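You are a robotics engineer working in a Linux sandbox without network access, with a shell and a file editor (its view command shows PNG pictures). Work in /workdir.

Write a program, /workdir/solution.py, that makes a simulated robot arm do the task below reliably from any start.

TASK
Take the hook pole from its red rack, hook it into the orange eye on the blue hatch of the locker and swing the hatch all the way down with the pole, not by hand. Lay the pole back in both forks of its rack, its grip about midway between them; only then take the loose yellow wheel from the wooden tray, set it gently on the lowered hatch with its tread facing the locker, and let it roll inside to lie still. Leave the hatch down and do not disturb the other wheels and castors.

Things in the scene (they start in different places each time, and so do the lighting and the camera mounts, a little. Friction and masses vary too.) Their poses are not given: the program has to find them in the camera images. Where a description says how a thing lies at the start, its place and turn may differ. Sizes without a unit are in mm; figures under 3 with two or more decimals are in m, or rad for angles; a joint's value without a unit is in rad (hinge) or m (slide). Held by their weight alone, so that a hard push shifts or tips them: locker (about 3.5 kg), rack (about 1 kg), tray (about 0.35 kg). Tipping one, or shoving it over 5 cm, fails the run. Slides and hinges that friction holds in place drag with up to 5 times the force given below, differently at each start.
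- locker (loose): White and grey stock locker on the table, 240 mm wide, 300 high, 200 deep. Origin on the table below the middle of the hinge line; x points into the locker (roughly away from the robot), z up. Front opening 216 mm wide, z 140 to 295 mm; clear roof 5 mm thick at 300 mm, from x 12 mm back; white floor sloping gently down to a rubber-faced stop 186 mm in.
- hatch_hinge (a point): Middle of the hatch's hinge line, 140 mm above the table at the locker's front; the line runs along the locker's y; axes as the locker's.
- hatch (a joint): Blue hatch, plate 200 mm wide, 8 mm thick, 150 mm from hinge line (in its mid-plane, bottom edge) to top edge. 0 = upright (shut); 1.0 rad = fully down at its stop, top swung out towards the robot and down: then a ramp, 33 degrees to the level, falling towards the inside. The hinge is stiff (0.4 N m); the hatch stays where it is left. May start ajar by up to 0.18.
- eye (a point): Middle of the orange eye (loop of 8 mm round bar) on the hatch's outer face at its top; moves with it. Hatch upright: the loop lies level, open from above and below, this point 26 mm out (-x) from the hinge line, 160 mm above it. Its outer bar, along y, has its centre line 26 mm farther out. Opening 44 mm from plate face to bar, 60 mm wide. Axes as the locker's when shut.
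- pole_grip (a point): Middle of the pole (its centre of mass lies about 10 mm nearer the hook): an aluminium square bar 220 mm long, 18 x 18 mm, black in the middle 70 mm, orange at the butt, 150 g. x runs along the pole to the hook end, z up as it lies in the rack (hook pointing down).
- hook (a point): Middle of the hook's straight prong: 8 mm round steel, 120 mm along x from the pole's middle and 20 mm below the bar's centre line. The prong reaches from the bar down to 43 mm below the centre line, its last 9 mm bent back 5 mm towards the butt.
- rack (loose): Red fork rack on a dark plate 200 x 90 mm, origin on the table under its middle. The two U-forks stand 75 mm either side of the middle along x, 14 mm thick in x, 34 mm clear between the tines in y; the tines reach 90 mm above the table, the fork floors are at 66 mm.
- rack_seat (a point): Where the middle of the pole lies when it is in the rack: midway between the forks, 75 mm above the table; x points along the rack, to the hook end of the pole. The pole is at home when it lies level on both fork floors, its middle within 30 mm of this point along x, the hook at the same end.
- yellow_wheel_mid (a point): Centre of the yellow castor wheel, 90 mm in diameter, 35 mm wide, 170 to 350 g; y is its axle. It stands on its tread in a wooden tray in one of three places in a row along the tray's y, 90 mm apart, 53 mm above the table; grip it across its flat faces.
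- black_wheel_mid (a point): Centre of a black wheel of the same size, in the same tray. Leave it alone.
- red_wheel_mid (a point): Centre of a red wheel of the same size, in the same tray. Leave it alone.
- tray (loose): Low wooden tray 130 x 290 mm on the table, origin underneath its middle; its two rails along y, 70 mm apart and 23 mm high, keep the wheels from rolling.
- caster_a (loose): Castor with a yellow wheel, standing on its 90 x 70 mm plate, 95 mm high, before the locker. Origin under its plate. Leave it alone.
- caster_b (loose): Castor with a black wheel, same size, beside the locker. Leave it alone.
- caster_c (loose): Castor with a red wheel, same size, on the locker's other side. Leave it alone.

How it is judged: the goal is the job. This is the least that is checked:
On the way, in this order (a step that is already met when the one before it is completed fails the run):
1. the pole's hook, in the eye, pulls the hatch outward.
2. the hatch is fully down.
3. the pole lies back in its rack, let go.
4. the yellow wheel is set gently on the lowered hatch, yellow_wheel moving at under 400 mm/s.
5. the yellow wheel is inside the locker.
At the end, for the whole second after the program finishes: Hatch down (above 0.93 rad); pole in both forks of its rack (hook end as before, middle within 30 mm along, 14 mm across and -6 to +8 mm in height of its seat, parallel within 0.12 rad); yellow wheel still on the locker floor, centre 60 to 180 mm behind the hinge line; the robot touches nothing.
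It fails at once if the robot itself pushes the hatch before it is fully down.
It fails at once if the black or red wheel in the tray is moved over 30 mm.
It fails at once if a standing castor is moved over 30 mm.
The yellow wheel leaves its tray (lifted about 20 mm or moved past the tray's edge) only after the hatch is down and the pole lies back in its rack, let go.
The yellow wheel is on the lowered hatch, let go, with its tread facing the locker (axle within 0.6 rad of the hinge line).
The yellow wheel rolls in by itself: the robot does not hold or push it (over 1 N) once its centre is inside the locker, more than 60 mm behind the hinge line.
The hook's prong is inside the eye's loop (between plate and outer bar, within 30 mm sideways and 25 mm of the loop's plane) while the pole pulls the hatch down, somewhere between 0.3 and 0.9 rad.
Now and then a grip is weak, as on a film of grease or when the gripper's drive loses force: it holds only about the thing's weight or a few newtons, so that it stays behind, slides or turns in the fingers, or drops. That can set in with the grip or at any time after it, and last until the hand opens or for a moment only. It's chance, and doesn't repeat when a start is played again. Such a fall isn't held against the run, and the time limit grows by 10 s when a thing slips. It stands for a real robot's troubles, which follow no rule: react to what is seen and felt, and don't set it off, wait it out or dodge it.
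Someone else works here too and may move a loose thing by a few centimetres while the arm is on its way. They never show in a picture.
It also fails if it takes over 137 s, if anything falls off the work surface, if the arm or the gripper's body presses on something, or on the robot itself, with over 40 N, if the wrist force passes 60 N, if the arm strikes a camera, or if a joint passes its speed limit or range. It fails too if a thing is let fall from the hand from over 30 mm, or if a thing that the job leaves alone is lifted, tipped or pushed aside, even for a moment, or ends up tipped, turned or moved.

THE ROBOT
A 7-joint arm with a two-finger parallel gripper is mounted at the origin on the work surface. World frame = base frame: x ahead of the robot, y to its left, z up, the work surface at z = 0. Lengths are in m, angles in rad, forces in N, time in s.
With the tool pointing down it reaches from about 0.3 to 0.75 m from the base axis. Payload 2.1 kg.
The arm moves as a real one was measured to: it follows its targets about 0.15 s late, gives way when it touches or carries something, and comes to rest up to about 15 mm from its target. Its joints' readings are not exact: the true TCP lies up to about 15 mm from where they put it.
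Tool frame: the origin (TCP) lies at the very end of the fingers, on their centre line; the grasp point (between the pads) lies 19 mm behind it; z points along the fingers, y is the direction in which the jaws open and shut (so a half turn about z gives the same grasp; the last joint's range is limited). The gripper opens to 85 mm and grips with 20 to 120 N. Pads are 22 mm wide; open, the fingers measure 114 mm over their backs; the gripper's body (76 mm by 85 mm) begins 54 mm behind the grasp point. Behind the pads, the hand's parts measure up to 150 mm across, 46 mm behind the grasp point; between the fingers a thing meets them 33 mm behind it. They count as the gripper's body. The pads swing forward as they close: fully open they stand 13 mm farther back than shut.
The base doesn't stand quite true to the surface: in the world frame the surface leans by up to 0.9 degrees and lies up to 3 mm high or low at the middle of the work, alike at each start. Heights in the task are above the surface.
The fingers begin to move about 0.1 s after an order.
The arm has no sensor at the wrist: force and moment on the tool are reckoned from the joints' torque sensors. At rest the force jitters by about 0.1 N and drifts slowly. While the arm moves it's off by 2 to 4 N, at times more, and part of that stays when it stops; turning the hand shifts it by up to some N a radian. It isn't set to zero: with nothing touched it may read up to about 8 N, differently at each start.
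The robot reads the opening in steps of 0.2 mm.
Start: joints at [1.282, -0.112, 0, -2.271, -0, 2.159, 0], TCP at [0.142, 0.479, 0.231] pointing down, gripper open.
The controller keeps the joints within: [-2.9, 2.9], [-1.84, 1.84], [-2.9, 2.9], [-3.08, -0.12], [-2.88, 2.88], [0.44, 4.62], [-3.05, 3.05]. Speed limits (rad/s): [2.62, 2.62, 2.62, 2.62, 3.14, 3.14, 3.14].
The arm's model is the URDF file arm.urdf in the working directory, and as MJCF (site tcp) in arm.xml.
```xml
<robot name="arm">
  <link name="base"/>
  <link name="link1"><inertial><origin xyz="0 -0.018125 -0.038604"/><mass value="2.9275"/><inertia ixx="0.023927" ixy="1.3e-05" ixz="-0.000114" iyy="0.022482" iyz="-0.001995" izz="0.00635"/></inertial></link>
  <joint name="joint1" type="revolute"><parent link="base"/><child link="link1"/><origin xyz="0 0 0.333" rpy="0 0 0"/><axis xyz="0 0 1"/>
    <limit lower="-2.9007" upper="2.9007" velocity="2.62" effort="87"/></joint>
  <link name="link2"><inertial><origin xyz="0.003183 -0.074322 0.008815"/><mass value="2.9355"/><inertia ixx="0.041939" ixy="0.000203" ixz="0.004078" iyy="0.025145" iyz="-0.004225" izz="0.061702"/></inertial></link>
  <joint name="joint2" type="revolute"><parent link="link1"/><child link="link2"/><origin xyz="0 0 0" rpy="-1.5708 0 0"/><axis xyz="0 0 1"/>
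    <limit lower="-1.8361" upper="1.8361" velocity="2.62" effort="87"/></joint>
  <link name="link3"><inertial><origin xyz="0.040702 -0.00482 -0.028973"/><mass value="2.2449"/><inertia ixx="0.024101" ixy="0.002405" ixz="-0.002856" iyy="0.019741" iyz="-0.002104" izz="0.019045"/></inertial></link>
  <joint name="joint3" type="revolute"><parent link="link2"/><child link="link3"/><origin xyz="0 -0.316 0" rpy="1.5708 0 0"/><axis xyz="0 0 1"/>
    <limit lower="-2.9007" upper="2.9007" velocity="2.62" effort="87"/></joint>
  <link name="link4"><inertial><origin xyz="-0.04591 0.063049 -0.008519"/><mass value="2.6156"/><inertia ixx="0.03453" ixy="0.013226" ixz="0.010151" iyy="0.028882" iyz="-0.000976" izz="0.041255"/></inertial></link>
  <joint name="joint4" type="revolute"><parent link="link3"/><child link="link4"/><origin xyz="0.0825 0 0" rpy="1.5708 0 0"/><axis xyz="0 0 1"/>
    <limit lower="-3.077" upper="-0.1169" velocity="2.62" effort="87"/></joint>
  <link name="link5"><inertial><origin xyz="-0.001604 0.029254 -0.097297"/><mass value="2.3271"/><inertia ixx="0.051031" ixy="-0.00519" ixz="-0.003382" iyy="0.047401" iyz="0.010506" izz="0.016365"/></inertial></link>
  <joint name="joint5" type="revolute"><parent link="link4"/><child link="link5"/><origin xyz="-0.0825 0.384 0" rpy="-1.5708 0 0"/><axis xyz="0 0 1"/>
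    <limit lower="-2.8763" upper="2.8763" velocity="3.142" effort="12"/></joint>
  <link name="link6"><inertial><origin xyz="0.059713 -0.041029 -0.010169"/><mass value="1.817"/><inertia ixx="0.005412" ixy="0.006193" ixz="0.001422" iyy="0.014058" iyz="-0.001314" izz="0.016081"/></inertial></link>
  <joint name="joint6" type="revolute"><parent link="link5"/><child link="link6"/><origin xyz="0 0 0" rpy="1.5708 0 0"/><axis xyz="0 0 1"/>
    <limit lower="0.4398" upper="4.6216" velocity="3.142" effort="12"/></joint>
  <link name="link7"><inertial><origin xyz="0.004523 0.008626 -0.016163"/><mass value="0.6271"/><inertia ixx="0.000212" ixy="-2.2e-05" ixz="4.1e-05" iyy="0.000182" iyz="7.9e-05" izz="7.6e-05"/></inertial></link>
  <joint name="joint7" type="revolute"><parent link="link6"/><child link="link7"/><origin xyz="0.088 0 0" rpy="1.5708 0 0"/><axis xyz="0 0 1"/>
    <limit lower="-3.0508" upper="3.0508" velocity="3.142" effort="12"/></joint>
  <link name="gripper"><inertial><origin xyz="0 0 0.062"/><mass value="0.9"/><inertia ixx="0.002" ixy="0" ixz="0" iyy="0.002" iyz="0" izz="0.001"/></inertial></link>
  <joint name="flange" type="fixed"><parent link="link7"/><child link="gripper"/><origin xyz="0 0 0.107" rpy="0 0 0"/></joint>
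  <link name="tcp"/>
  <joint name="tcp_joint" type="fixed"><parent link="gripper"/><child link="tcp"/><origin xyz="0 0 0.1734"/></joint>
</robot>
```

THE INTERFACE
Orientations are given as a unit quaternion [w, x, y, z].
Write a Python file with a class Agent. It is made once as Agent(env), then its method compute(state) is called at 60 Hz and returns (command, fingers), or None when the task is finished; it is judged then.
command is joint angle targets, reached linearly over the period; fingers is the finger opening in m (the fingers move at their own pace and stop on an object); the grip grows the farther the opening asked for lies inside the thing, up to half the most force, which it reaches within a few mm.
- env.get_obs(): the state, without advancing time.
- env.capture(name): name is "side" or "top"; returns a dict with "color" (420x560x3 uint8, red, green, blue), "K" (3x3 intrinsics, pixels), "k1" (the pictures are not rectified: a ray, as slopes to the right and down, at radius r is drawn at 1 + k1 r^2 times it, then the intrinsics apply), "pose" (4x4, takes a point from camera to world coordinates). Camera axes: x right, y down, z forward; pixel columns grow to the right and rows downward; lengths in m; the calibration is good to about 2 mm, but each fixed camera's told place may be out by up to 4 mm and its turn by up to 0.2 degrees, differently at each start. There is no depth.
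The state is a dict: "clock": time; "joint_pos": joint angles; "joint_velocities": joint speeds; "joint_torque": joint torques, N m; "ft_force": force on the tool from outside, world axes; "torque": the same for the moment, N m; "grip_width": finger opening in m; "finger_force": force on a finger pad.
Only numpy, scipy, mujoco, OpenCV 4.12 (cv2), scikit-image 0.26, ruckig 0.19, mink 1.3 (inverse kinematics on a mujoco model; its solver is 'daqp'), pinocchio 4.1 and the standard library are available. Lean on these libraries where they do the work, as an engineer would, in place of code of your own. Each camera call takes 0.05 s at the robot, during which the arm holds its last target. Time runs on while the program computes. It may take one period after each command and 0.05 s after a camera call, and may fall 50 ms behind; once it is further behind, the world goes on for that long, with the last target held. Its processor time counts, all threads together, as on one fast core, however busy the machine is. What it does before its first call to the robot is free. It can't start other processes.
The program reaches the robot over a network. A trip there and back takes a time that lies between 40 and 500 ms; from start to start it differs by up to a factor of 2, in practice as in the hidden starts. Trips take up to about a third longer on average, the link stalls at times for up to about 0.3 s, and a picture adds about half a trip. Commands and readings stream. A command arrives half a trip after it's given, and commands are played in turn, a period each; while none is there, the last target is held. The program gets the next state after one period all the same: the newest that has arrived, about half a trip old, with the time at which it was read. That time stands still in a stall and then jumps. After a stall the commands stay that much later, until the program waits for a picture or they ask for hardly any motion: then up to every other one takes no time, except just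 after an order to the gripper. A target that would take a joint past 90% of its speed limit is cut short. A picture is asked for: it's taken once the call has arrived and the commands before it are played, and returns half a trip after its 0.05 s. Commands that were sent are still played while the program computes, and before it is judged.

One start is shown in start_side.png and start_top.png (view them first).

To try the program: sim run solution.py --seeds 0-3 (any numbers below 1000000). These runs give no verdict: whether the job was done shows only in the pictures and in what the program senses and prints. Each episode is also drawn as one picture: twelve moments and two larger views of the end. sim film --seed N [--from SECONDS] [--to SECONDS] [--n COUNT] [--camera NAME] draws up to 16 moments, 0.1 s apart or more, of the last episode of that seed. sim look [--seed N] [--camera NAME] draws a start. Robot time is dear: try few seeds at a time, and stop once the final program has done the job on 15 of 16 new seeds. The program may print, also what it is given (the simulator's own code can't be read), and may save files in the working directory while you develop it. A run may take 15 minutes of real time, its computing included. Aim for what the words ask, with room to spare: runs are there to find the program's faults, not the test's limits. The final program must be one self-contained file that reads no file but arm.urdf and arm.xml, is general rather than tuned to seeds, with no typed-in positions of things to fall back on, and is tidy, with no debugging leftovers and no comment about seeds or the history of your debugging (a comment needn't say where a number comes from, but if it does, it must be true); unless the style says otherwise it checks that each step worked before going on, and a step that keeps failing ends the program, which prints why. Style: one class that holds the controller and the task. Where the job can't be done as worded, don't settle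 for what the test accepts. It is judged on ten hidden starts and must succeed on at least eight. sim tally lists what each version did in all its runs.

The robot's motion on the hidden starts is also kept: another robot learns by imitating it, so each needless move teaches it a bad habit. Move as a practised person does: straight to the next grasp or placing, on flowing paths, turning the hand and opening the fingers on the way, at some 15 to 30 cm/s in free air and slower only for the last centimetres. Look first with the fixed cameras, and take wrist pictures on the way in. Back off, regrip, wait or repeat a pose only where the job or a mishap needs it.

```bash
cd /workdir; ls -la; cat arm.xml; sim --help; nproc; python --version
```

View /workdir/start_side.png

View /workdir/start_top.png

```text
total 628
drwxr-xr-x  3 agent agent   4096 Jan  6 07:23 .
drwxr-xr-x 23 root  root    4096 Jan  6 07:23 ..
-rw-r--r--  1 agent agent   3548 Jan  1  1970 arm.urdf
-rw-r--r--  1 agent agent   2520 Jan  1  1970 arm.xml
drwxr-xr-x  2 agent agent   4096 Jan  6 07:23 pics
-rw-r--r--  1 agent agent 336340 Jan  1  1970 start_side.png
-rw-r--r--  1 agent agent 280906 Jan  1  1970 start_top.png
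<mujoco model="arm">
  <compiler angle="radian" eulerseq="XYZ"/>
  <worldbody>
    <body name="link1" pos="0 0 0.333" euler="0 0 0">
      <joint name="joint1" axis="0 0 1" range="-2.9007 2.9007" armature="0.178"/>
      <inertial pos="0 -0.018125 -0.038604" mass="2.9275" fullinertia="0.023927 0.022482 0.00635 1.3e-05 -0.000114 -0.001995"/>
      <body name="link2" pos="0 0 0" euler="-1.5708 0 0">
        <joint name="joint2" axis="0 0 1" range="-1.8361 1.8361" armature="0.224"/>
        <inertial pos="0.003183 -0.074322 0.008815" mass="2.9355" fullinertia="0.041939 0.025145 0.061702 0.000203 0.004078 -0.004225"/>
        <body name="link3" pos="0 -0.316 0" euler="1.5708 0 0">
          <joint name="joint3" axis="0 0 1" range="-2.9007 2.9007" armature="0.163"/>
          <inertial pos="0.040702 -0.00482 -0.028973" mass="2.2449" fullinertia="0.024101 0.019741 0.019045 0.002405 -0.002856 -0.002104"/>
          <body name="link4" pos="0.0825 0 0" euler="1.5708 0 0">
            <joint name="joint4" axis="0 0 1" range="-3.077 -0.1169" armature="0.0147"/>
            <inertial pos="-0.04591 0.063049 -0.008519" mass="2.6156" fullinertia="0.03453 0.028882 0.041255 0.013226 0.010151 -0.000976"/>
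            <body name="link5" pos="-0.0825 0.384 0" euler="-1.5708 0 0">
              <joint name="joint5" axis="0 0 1" range="-2.8763 2.8763" armature="0.0793"/>
              <inertial pos="-0.001604 0.029254 -0.097297" mass="2.3271" fullinertia="0.051031 0.047401 0.016365 -0.00519 -0.003382 0.010506"/>
              <body name="link6" pos="0 0 0" euler="1.5708 0 0">
                <joint name="joint6" axis="0 0 1" range="0.4398 4.6216" armature="0.0414"/>
                <inertial pos="0.059713 -0.041029 -0.010169" mass="1.817" fullinertia="0.005412 0.014058 0.016081 0.006193 0.001422 -0.001314"/>
                <body name="link7" pos="0.088 0 0" euler="1.5708 0 0">
                  <joint name="joint7" axis="0 0 1" range="-3.0508 3.0508" armature="0.0268"/>
                  <inertial pos="0.004523 0.008626 -0.016163" mass="0.6271" fullinertia="0.000212 0.000182 7.6e-05 -2.2e-05 4.1e-05 7.9e-05"/>
                  <body name="gripper" pos="0 0 0.107" euler="0 0 0">
                    <inertial pos="0 0 0.062" mass="0.9" diaginertia="0.002 0.002 0.001"/>
                    <site name="tcp" pos="0 0 0.1734"/>
                  </body>
                </body>
              </body>
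            </body>
          </body>
        </body>
      </body>
    </body>
  </worldbody>
</mujoco>usage: sim [-h] {run,look,film,tally} ...

positional arguments:
  {run,look,film,tally}

options:
  -h, --help            show this help message and exit
4
Python 3.13.15
```

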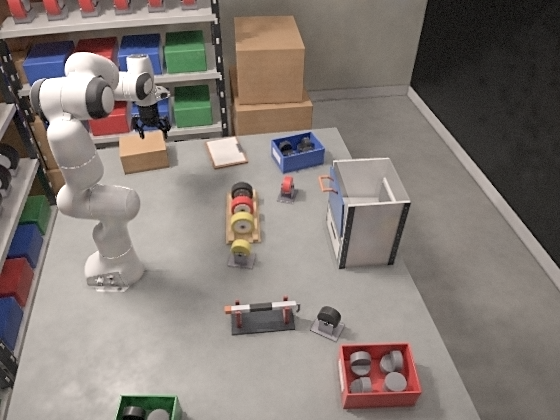

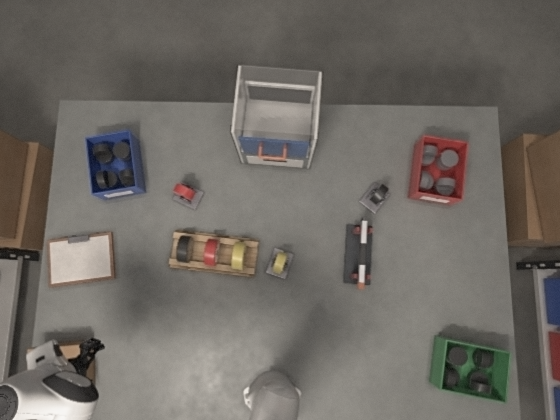

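```bash
cd /workdir; for c in run look film tally; do sim $c --help; done; ls pics; sim tally
```

```bash
cd /workdir; python -c "
import cv2
for n,(x0,y0,x1,y1) in dict(side=(200,130,430,350),top=(150,50,410,300)).items():
    im=cv2.imread(f'start_{n}.png')[y0:y1,x0:x1]
    cv2.imwrite(f'/tmp/z_{n}.png',cv2.resize(im,None,fx=5,fy=5,interpolation=cv2.INTER_CUBIC))
"; pip list 2>/dev/null
```

View /tmp/z_side.png

View /tmp/z_top.png

```text
usage: sim run [-h] [--seeds SEEDS] [--film] program

positional arguments:
  program

options:
  -h, --help     show this help message and exit
  --seeds SEEDS
  --film
usage: sim look [-h] [--seed SEED] [--camera CAMERA]

options:
  -h, --help       show this help message and exit
  --seed SEED
  --camera CAMERA
usage: sim film [-h] [--seed SEED] [--from START] [--to STOP] [--n N]
                [--camera CAMERA]

options:
  -h, --help       show this help message and exit
  --seed SEED
  --from START
  --to STOP
  --n N
  --camera CAMERA
usage: sim tally [-h] [program]

positional arguments:
  program

options:
  -h, --help  show this help message and exit
no runs yet
```

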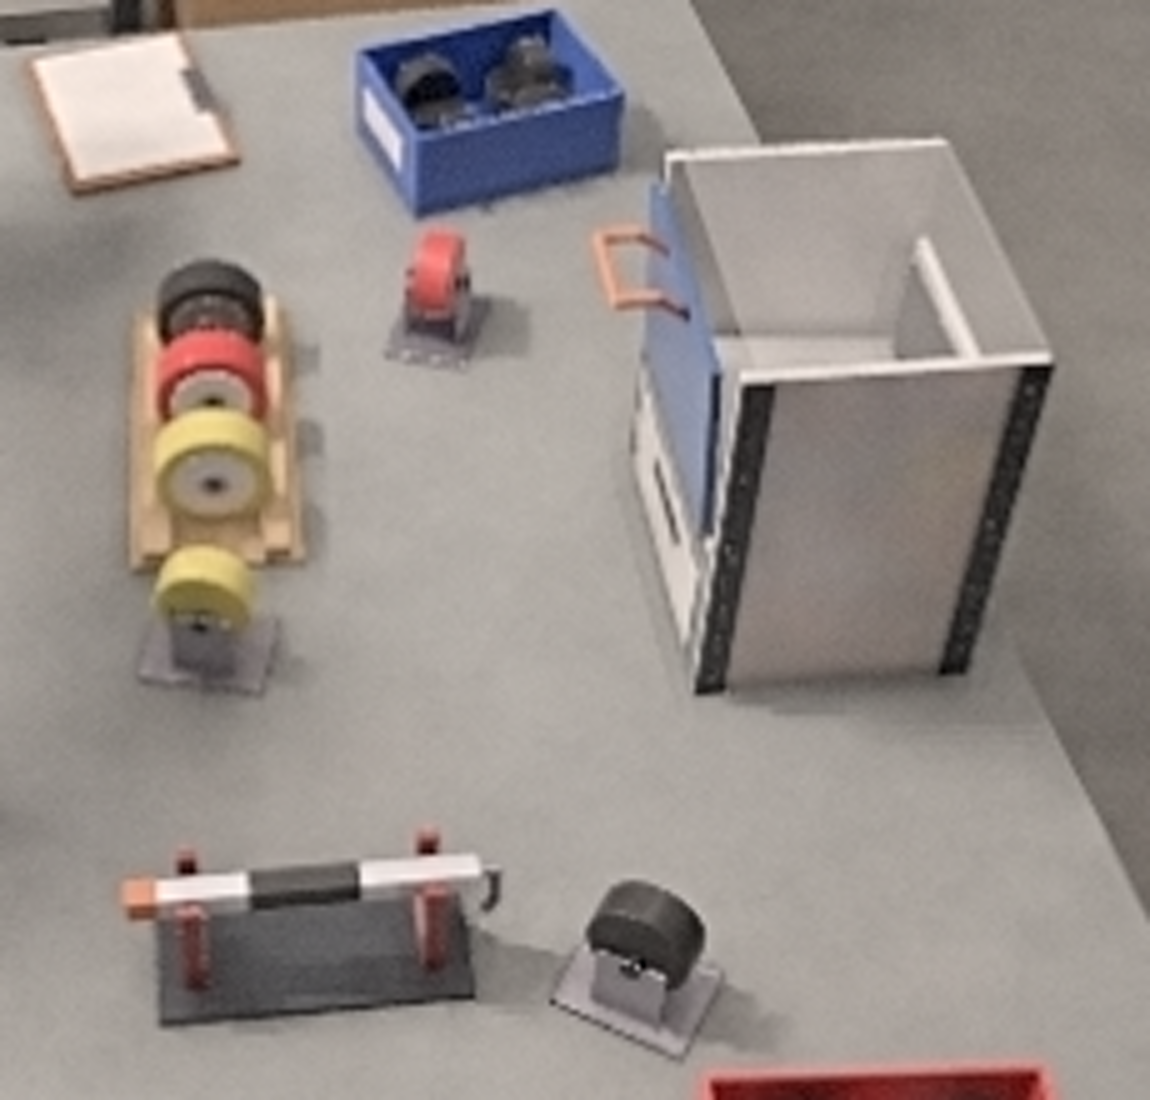

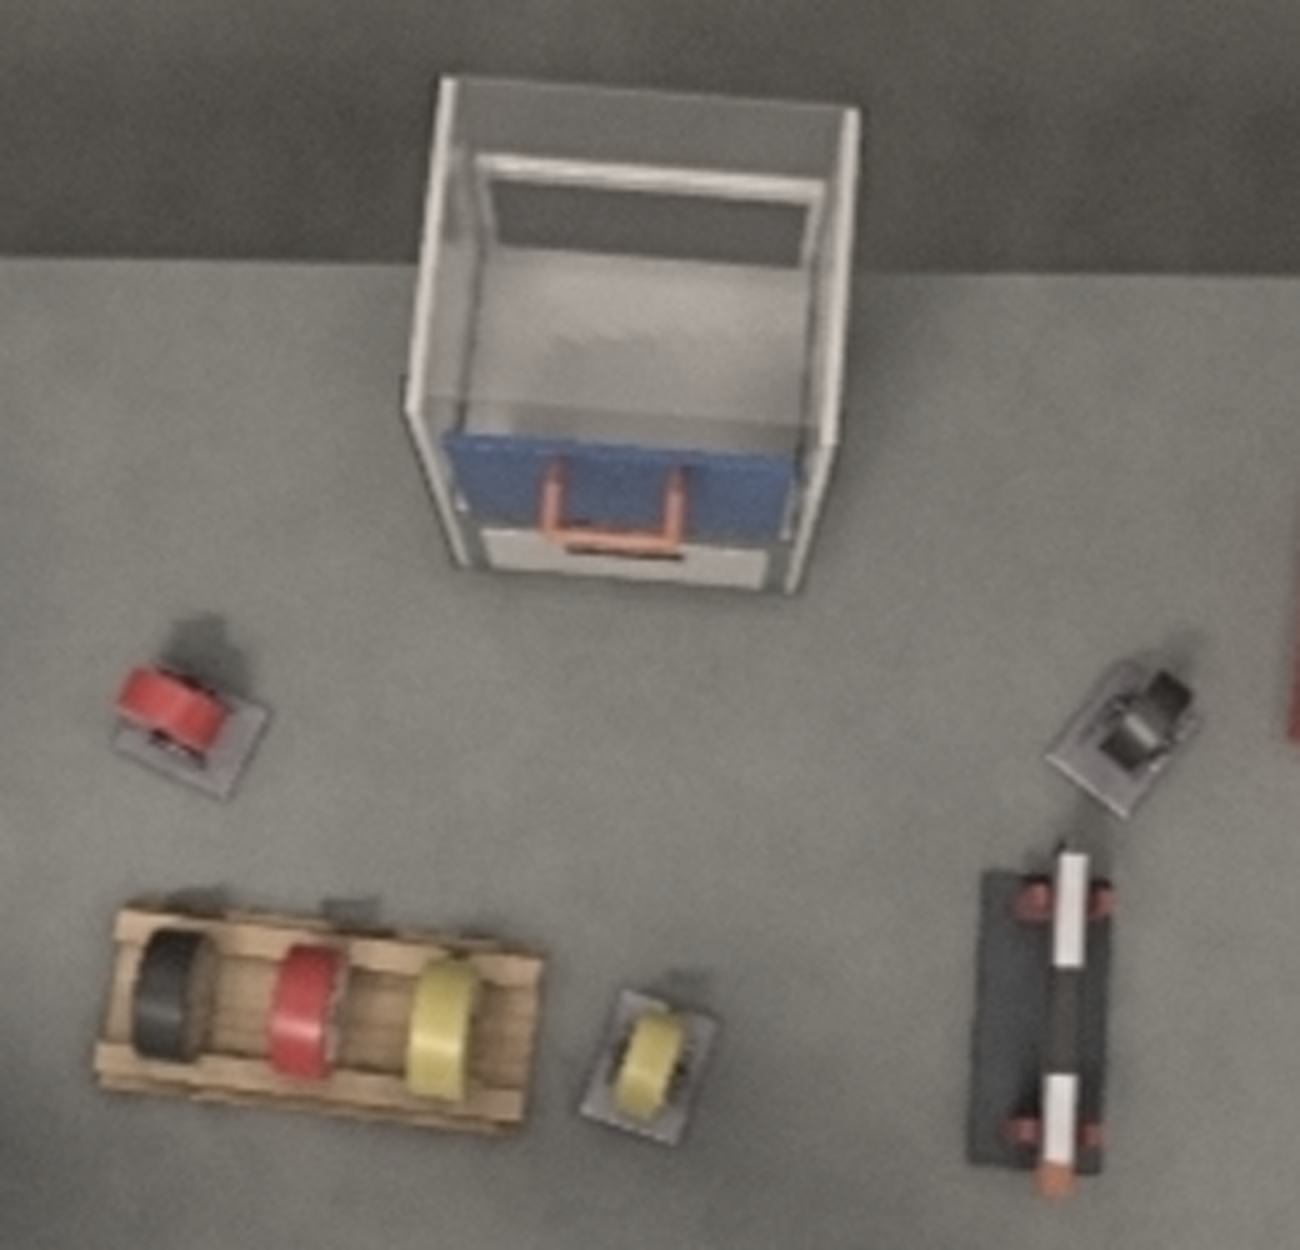

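```bash
cd /workdir; time sim look --seed 1; sim look --seed 2 --camera top; ls -la pics; sim look --seed 2 --camera wrist
```

```text
picture: /workdir/pics/look_1.png
picture: /workdir/pics/look_2.png
total 616
drwxr-xr-x 2 agent agent   4096 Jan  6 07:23 .
drwxr-xr-x 3 agent agent   4096 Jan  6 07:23 ..
-rw-r--r-- 1 agent agent 329567 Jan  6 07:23 look_1.png
-rw-r--r-- 1 agent agent 287509 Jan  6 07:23 look_2.png

real	0m4.617s
user	0m0.050s
sys	0m0.000s
refused: cameras: side, top
```

```bash
cd /workdir; mkdir -p data dev; cat > dev/probe.py <<'E'
import numpy as np, pickle, time, os
class Agent:
    def __init__(s, env):
        s.env=env; s.n=0
    def compute(s, st):
        if s.n==0:
            d={}; t0=st['clock']
            for c in ('top','side'):
                d[c]=s.env.capture(c); print(c,s.env.get_obs()['clock'])
            d['st']=st
            k=len(os.listdir('/workdir/data'))
            pickle.dump(d,open(f'/workdir/data/s{time.time():.2f}.pkl','wb'))
            np.set_printoptions(precision=4,suppress=True)
            print(st); print([(d[c]['K'],d[c]['k1'],d[c]['pose']) for c in ('top','side')], d['top'].keys())
        s.n+=1
        if s.n<5:
            print(st['clock'])
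            return st['joint_pos'],0.085
E
time sim run dev/probe.py --seeds 0-1; ls data pics
```

```text
seed 0: ran (2.98 s)
  peaks (forces smoothed over 0.04 s; joint_speed as a share of its limit): {'wrist_N': 0.09, 'joint_speed': 0.0}
  printed:
    top 0.4917
    side 1.1583
    {'clock': 0.0, 'joint_pos': array([ 1.282 , -0.1124,  0.    , -2.2728,  0.    ,  2.1592,  0.    ]), 'joint_velocities': array([-0.0006, -0.0005, -0.0005, -0.    ,  0.0003,  0.0007,  0.001 ]), 'joint_torque': array([  0.4796, -28.2325,   0.3503,  23.5058,   0.9705,   2.0938,
            -0.0757]), 'ft_force': array([ 2.116 ,  1.8785, -3.0069]), 'torque': array([ 0.2479, -0.4932, -0.1351]), 'finger_force': 0.0, 'grip_width': 0.085337}
    [(array([[380.727 ,   0.    , 278.8965],
           [  0.    , 380.727 , 216.4485],
           [  0.    ,   0.    ,   1.    ]]), 0.006623352864088188, array([[-0.0059, -0.99  ,  0.1408,  0.3875],
           [-1.    ,  0.0065,  0.0039, -0.0294],
           [-0.0047, -0.1408, -0.99  ,  1.3167],
           [ 0.    ,  0.    ,  0.    ,  1.    ]])), (array([[440.9264,   0.    , 279.7356],
           [  0.    , 440.9264, 218.9925],
           [  0.    ,   0.    ,   1.    ]]), -0.07910843494805544, array([[ 0.9865, -0.1163,  0.115 ,  0.3815],
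           [-0.1635, -0.6776,  0.7171, -1.0771],
           [-0.0054, -0.7262, -0.6874,  1.1976],
           [ 0.    ,  0.    ,  0.    ,  1.    ]]))] dict_keys(['color', 'K', 'k1', 'pose'])
    0.0
    1.175
    1.1917
    1.2083
seed 1: ran (2.69 s)
  peaks (forces smoothed over 0.04 s; joint_speed as a share of its limit): {'wrist_N': 0.09, 'joint_speed': 0.0}
  printed:
    top 0.3917
    side 1.0083
    {'clock': 0.0, 'joint_pos': array([ 1.282 , -0.1124,  0.    , -2.2728,  0.    ,  2.1592, -0.    ]), 'joint_velocities': array([-0.0005, -0.0002,  0.0006,  0.0005,  0.0004,  0.0002,  0.0011]), 'joint_torque': array([  0.0583, -27.2227,  -0.0141,  24.5447,   0.6465,   3.067 ,
            -0.0731]), 'ft_force': array([-0.3249, -3.3512, -0.8175]), 'torque': array([-0.1436,  0.0336, -0.1236]), 'finger_force': 0.0, 'grip_width': 0.085337}
    [(array([[380.727 ,   0.    , 278.8965],
           [  0.    , 380.727 , 216.4485],
           [  0.    ,   0.    ,   1.    ]]), 0.006623352864088188, array([[-0.0201, -0.9886,  0.1494,  0.3727],
           [-0.9998,  0.0212,  0.0061, -0.0198],
           [-0.0092, -0.1492, -0.9888,  1.3396],
           [ 0.    ,  0.    ,  0.    ,  1.    ]])), (array([[440.9264,   0.    , 279.7356],
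           [  0.    , 440.9264, 218.9925],
           [  0.    ,   0.    ,   1.    ]]), -0.07910843494805544, array([[ 0.9817, -0.1533,  0.1128,  0.3812],
           [-0.1876, -0.6776,  0.7111, -1.0627],
           [-0.0326, -0.7193, -0.6939,  1.2118],
           [ 0.    ,  0.    ,  0.    ,  1.    ]]))] dict_keys(['color', 'K', 'k1', 'pose'])
    0.0
    1.025
    1.0417
    1.0583
seed 0 drawn, picture: /workdir/pics/film_2_0.png
seed 1 drawn, picture: /workdir/pics/film_2_1.png
2 run
data:
s1799220250.91.pkl
s1799220251.87.pkl

pics:
film_2_0.png
film_2_1.png
look_1.png
look_2.png

real	0m11.860s
user	0m0.055s
sys	0m0.008s
```

```bash
cd /workdir; sed -i '/np.set_print/d;/print(st); /d;/print(st\[/d' dev/probe.py; sim run dev/probe.py --seeds 2-15 | grep -E "top|side" | tr '\n' ' '; cd data; i=0; for f in $(ls s*.pkl | sort); do mv $f d$i.pkl; i=$((i+1)); done; cd ..; python -c "
import pickle,cv2,numpy as np
for c,(x0,y0,x1,y1) in dict(top=(120,40,440,320),side=(150,110,470,390)).items():
    ims=[cv2.resize(pickle.load(open(f'data/d{i}.pkl','rb'))[c]['color'][y0:y1,x0:x1,::-1],None,fx=1.5,fy=1.5) for i in range(16)]
    cv2.imwrite(f'/tmp/m_{c}.png',np.vstack([np.hstack(ims[r*4:r*4+4]) for r in range(4)]))
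"
```

View /tmp/m_top.png

View /tmp/m_side.png

```text
    top 0.375     side 0.9167     top 0.4083     side 0.9583     top 0.3333     side 0.7917     top 0.5167     side 1.125     top 0.5167     side 1.425     top 0.7833     side 1.6833     top 0.475     side 1.1417     top 0.5917     side 1.3083     top 0.525     side 1.4     top 0.35     side 1.0417     top 0.4167     side 1.0333     top 0.4667     side 1.0917     top 0.5833     side 1.4583     top 0.475     side 1.0417
```

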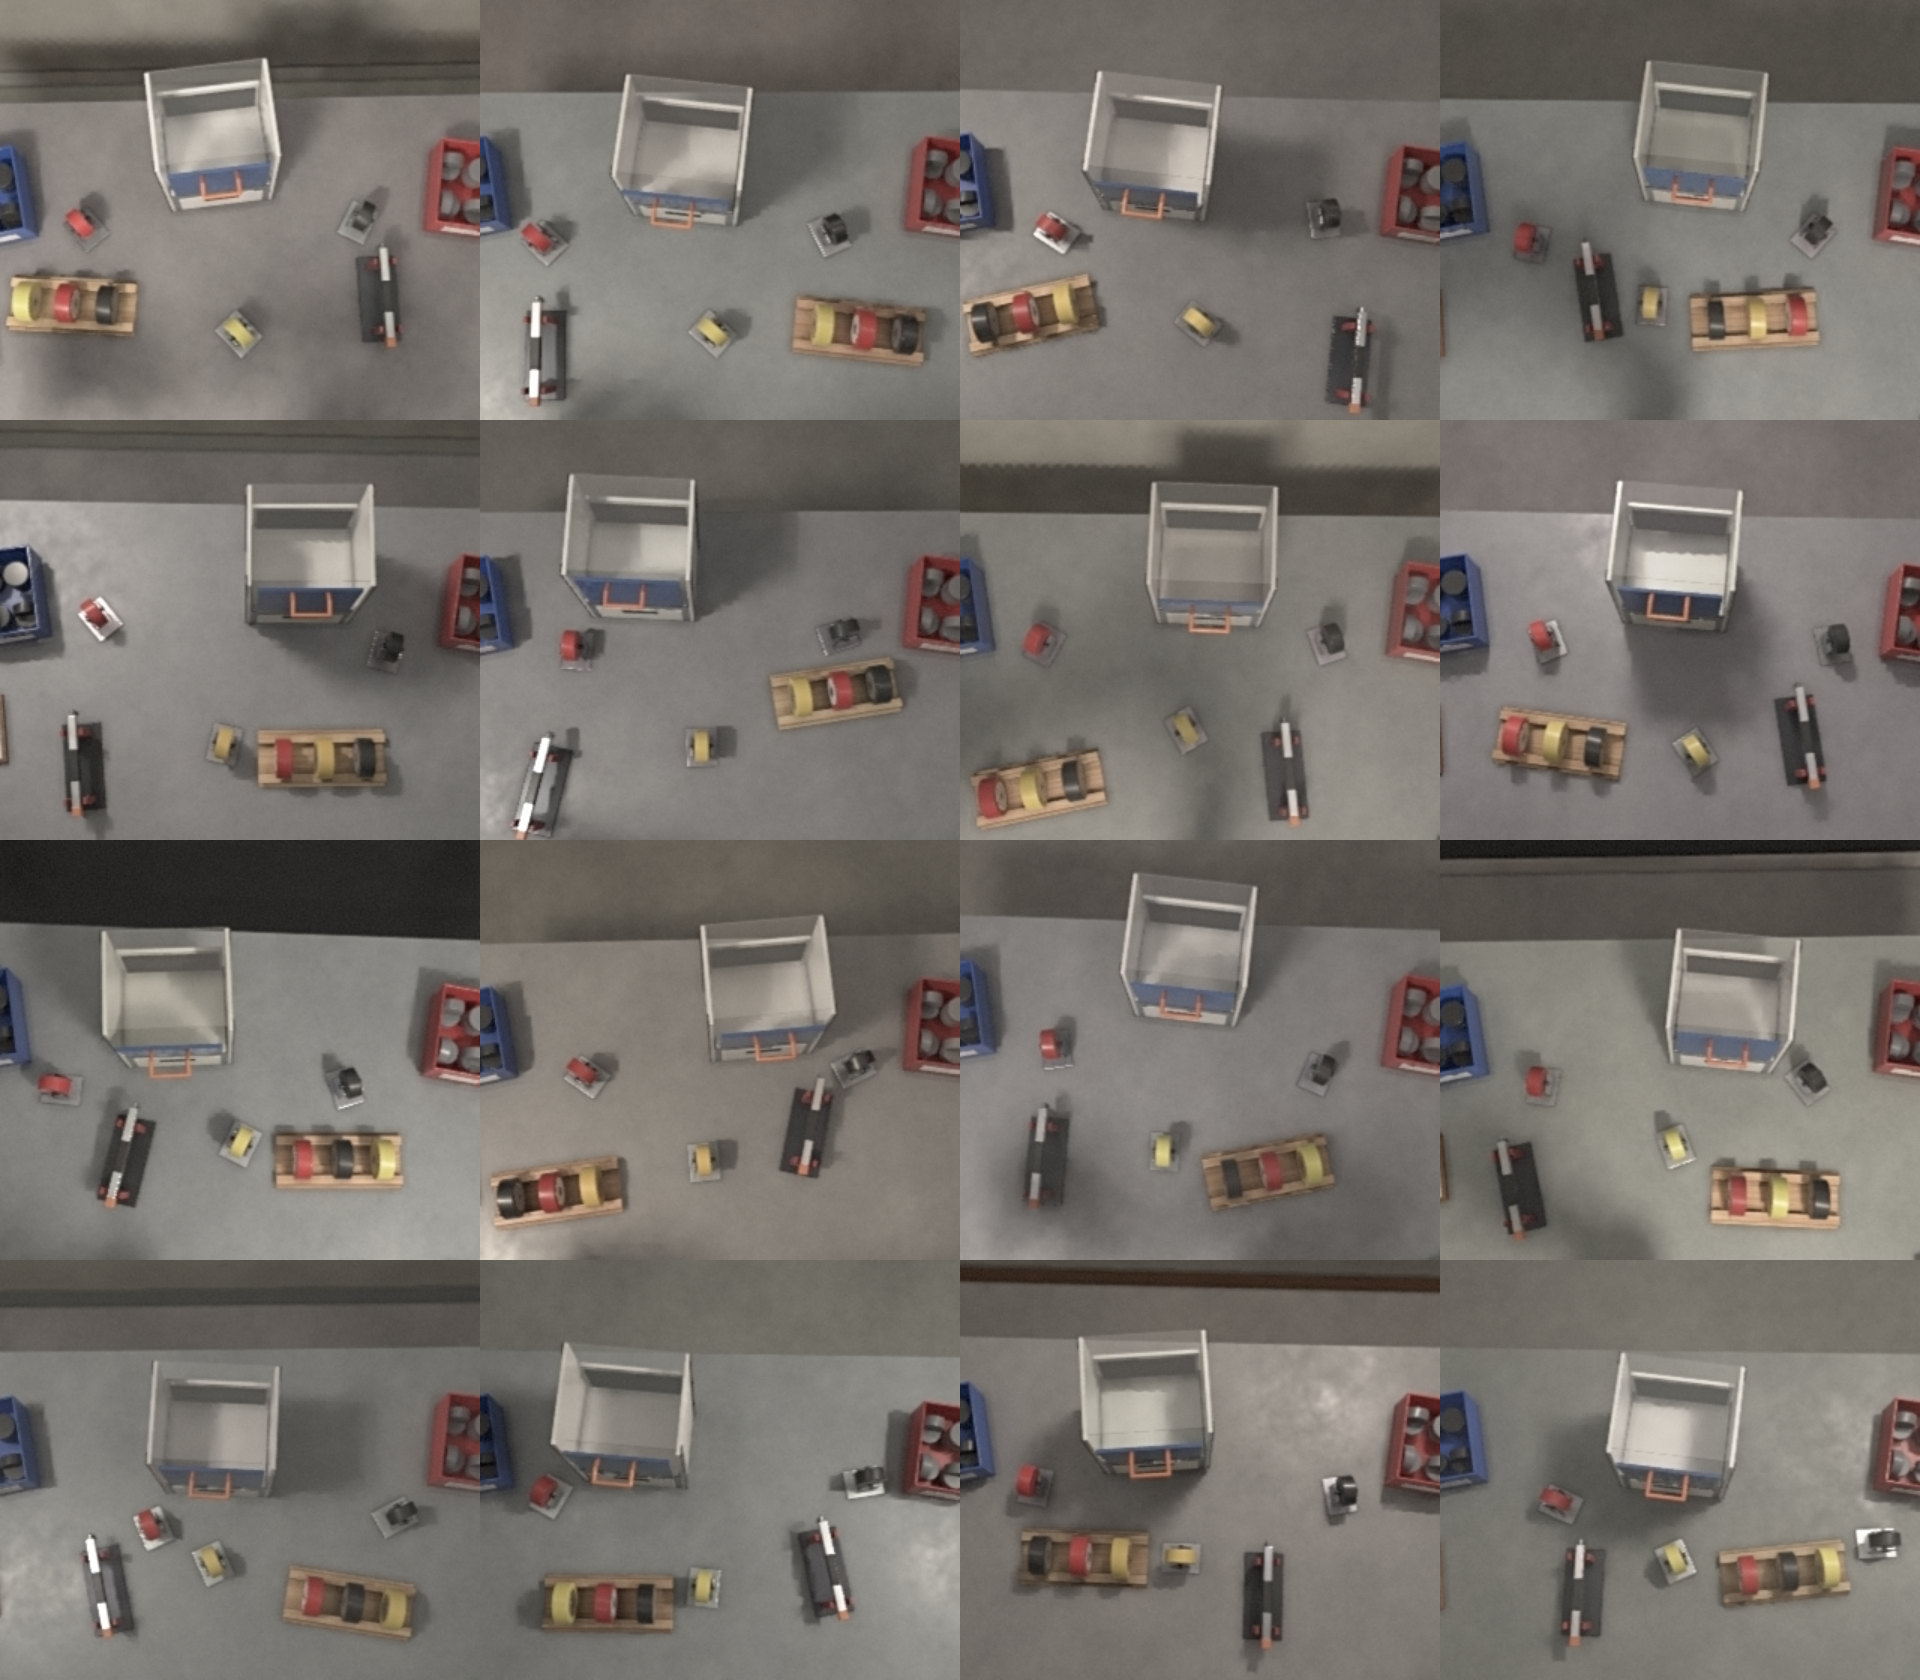

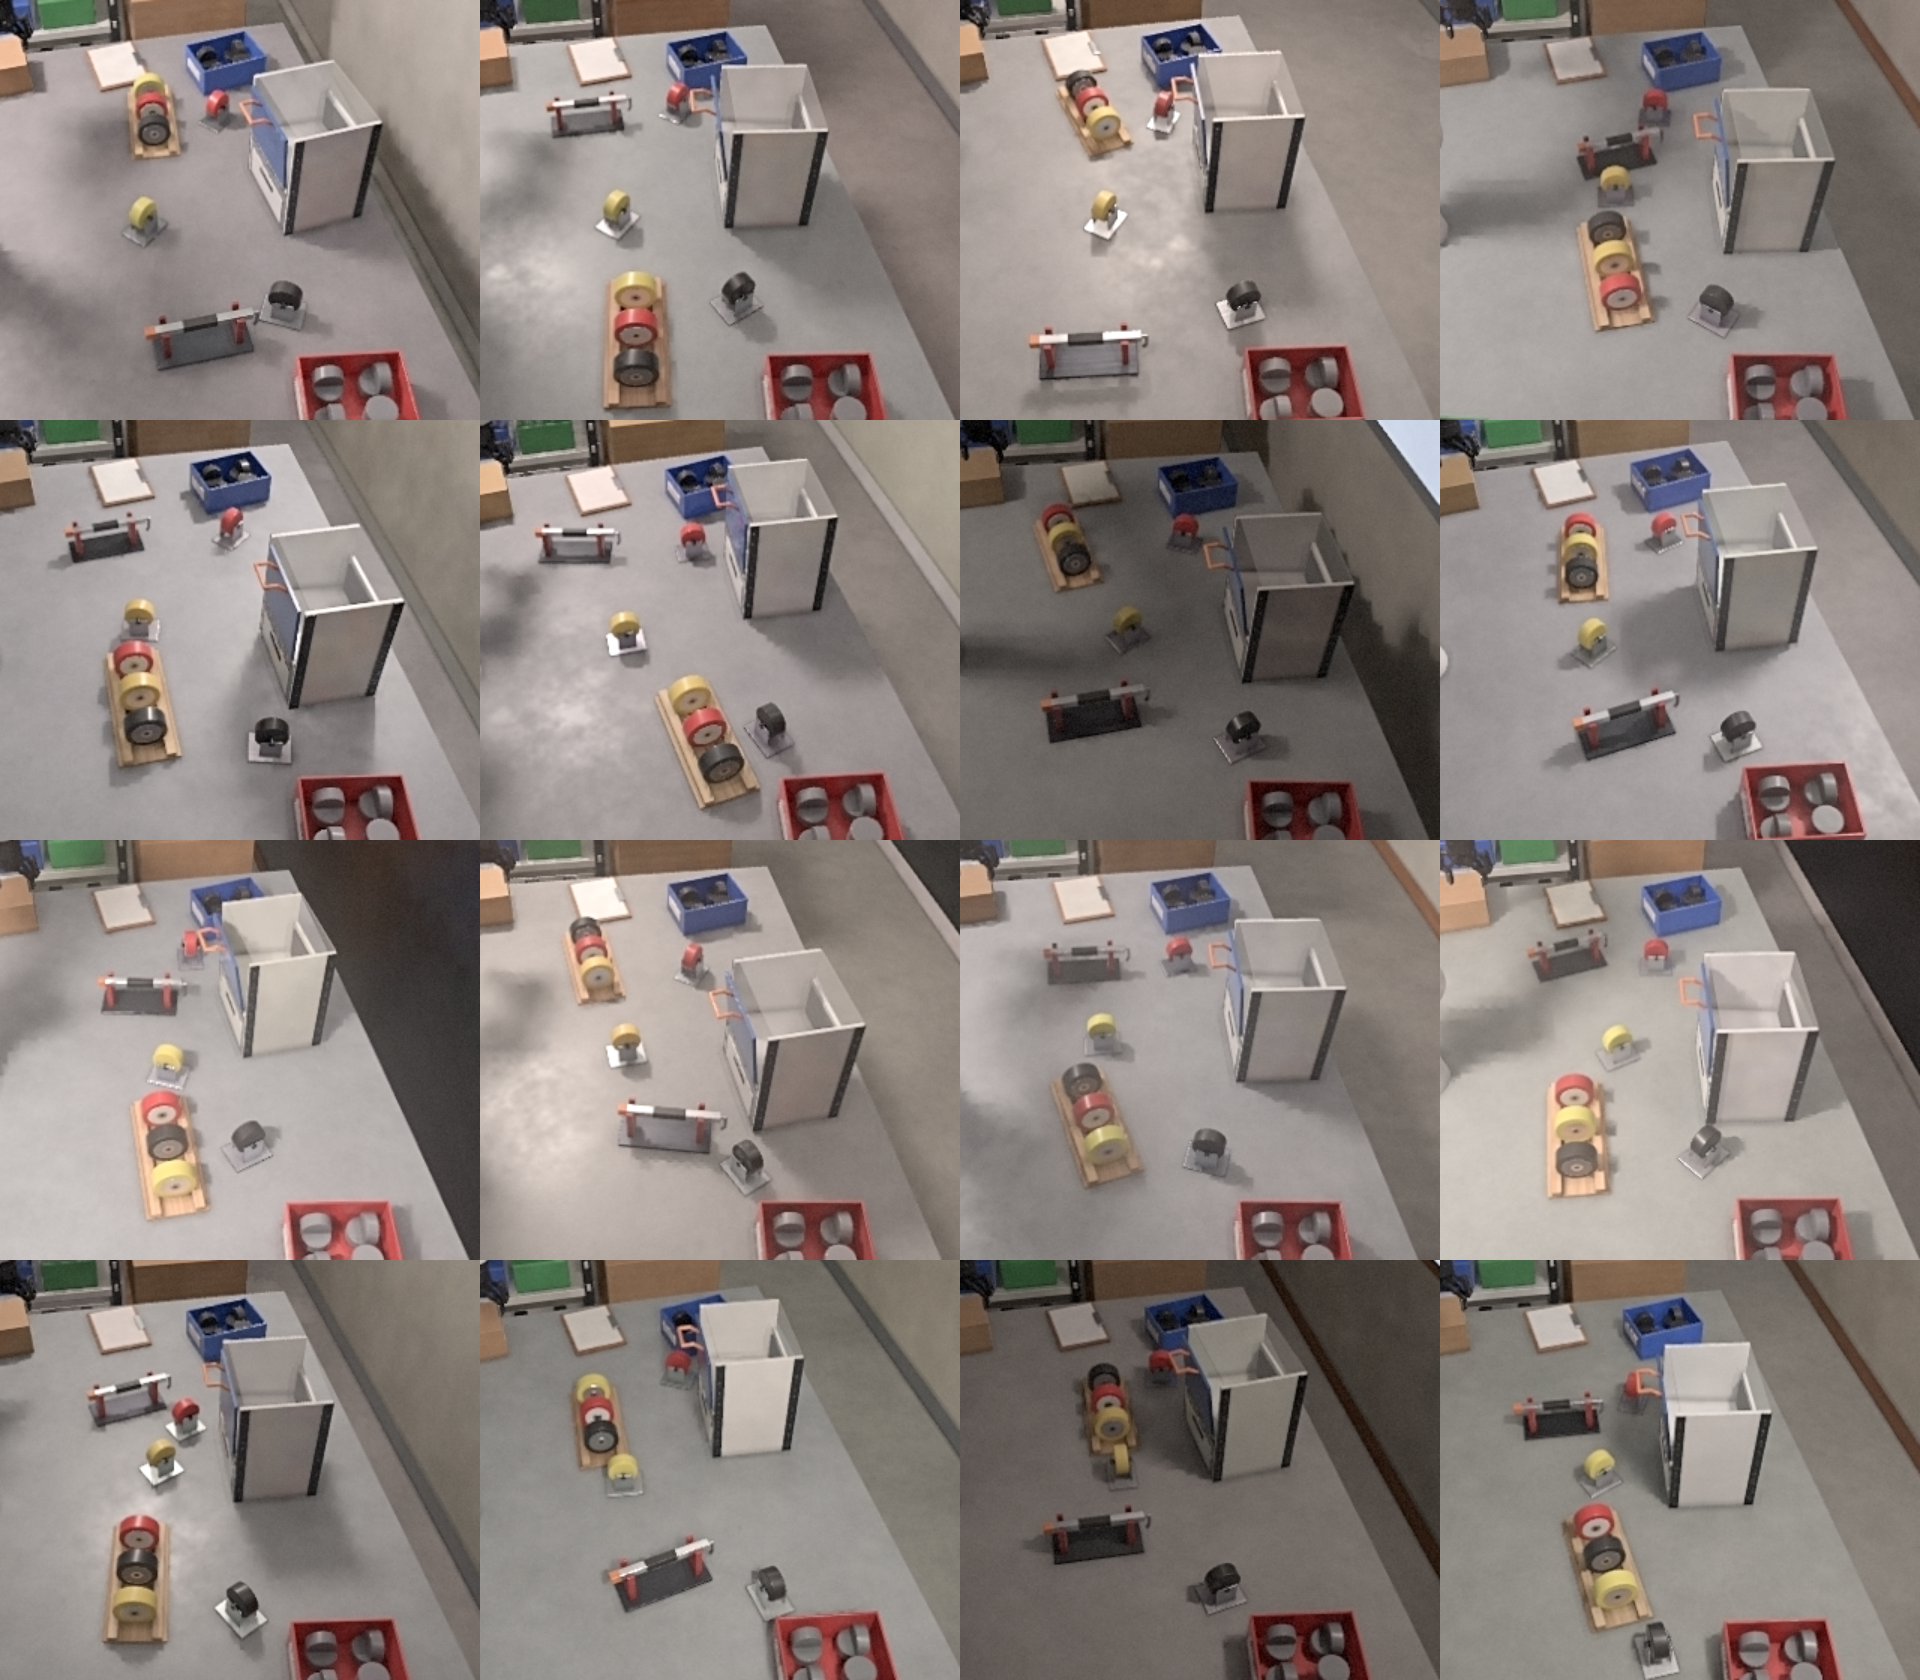

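```bash
cd /workdir; cat > dev/ident.py <<'E'
import numpy as np, pickle, time, mujoco
from scipy.spatial.transform import Rotation as Ro
class Agent:
    def __init__(s, env):
        s.env=env; s.m=mujoco.MjModel.from_xml_path('arm.xml'); s.d=mujoco.MjData(s.m); s.g=None; s.log=[]; s.pics=[]
    def fk(s,q):
        s.d.qpos[:]=q; mujoco.mj_kinematics(s.m,s.d); mujoco.mj_comPos(s.m,s.d)
        return s.d.site_xpos[0].copy(), s.d.site_xmat[0].reshape(3,3).copy()
    def ik(s,p,R,q):
        q=q.copy(); J=np.zeros((6,7))
        for i in range(4):
            a,B=s.fk(q); mujoco.mj_jacSite(s.m,s.d,J[:3],J[3:],0)
            e=np.r_[p-a,Ro.from_matrix(R@B.T).as_rotvec()]
            Jp=np.linalg.pinv(J); n=np.zeros(7); n[2]=-0.1*q[2]
            q+=Jp@e+n-Jp@J@n
        return q
    def move(s,p,T,yaw=0):
        R=Ro.from_euler('z',yaw).as_matrix()@np.diag([1,-1,-1.])
        p0,R0=s.fk(s.q); rv=Ro.from_matrix(R@R0.T).as_rotvec(); n=int(T*60)
        for i in range(1,n+1):
            u=i/n; u=u**3*(10-15*u+6*u*u)
            s.q=s.ik(p0+u*(np.array(p)-p0),Ro.from_rotvec(u*rv).as_matrix()@R0,s.q); yield
    def wait(s,T):
        for i in range(int(T*60)): yield
    def pic(s):
        d={c:s.env.capture(c) for c in('top','side')}; d['st']=s.env.get_obs(); s.pics.append(d)
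    def run(s):
        s.pic()
        yield from s.move([.4,.28,.17],2); yield from s.wait(1); s.pic()
        yield from s.move([.4,.28,.23],1); yield from s.wait(.7)
        yield from s.move([.4,.28,.17],1); yield from s.wait(.7)
        s.w=.06
        yield from s.move([.45,0,.33],2); yield from s.wait(1); s.pic()
        yield from s.move([.40,0,.33],2); yield from s.wait(.7)
        yield from s.move([.45,0,.33],2); yield from s.wait(.7)
        s.w=.018
        yield from s.move([.45,0,.2],1.5); yield from s.wait(.7); s.pic()
        s.w=.075
        yield from s.move([.4,-.28,.17],2); yield from s.wait(1); s.pic()
        yield from s.move([.4,-.24,.17],2); yield from s.wait(.7)
        yield from s.move([.4,-.28,.17],2,1.57); yield from s.wait(.7); s.pic()
    def compute(s, st):
        s.st=st
        if s.g is None: s.q=st['joint_pos'].copy(); s.w=.085; s.g=s.run()
        try: next(s.g)
        except StopIteration:
            pickle.dump((s.log,s.pics),open(f'/workdir/data/id{time.time():.2f}.pkl','wb')); return None
        s.log.append((st,s.q.copy(),s.w,len(s.pics)))
        return s.q,s.w
E
sim run dev/ident.py --seeds 0-2; cd data; i=0; for f in $(ls id*.pkl | sort); do mv $f i$i.pkl; i=$((i+1)); done; python -c "import matplotlib" 
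```

```text
seed 0: ran (34.61 s)
  peaks (forces smoothed over 0.04 s; joint_speed as a share of its limit): {'wrist_N': 1.52, 'joint_speed': 0.46}
seed 1: ran (33.69 s)
  peaks (forces smoothed over 0.04 s; joint_speed as a share of its limit): {'wrist_N': 0.96, 'joint_speed': 0.48}
seed 2: ran (33.39 s)
  peaks (forces smoothed over 0.04 s; joint_speed as a share of its limit): {'wrist_N': 1.52, 'joint_speed': 0.48}
seed 0 drawn, picture: /workdir/pics/film_19_0.png
seed 1 drawn, picture: /workdir/pics/film_19_1.png
seed 2 drawn, picture: /workdir/pics/film_19_2.png
3 run
Traceback (most recent call last):
  File "<string>", line 1, in <module>
    import matplotlib
ModuleNotFoundError: No module named 'matplotlib'
```

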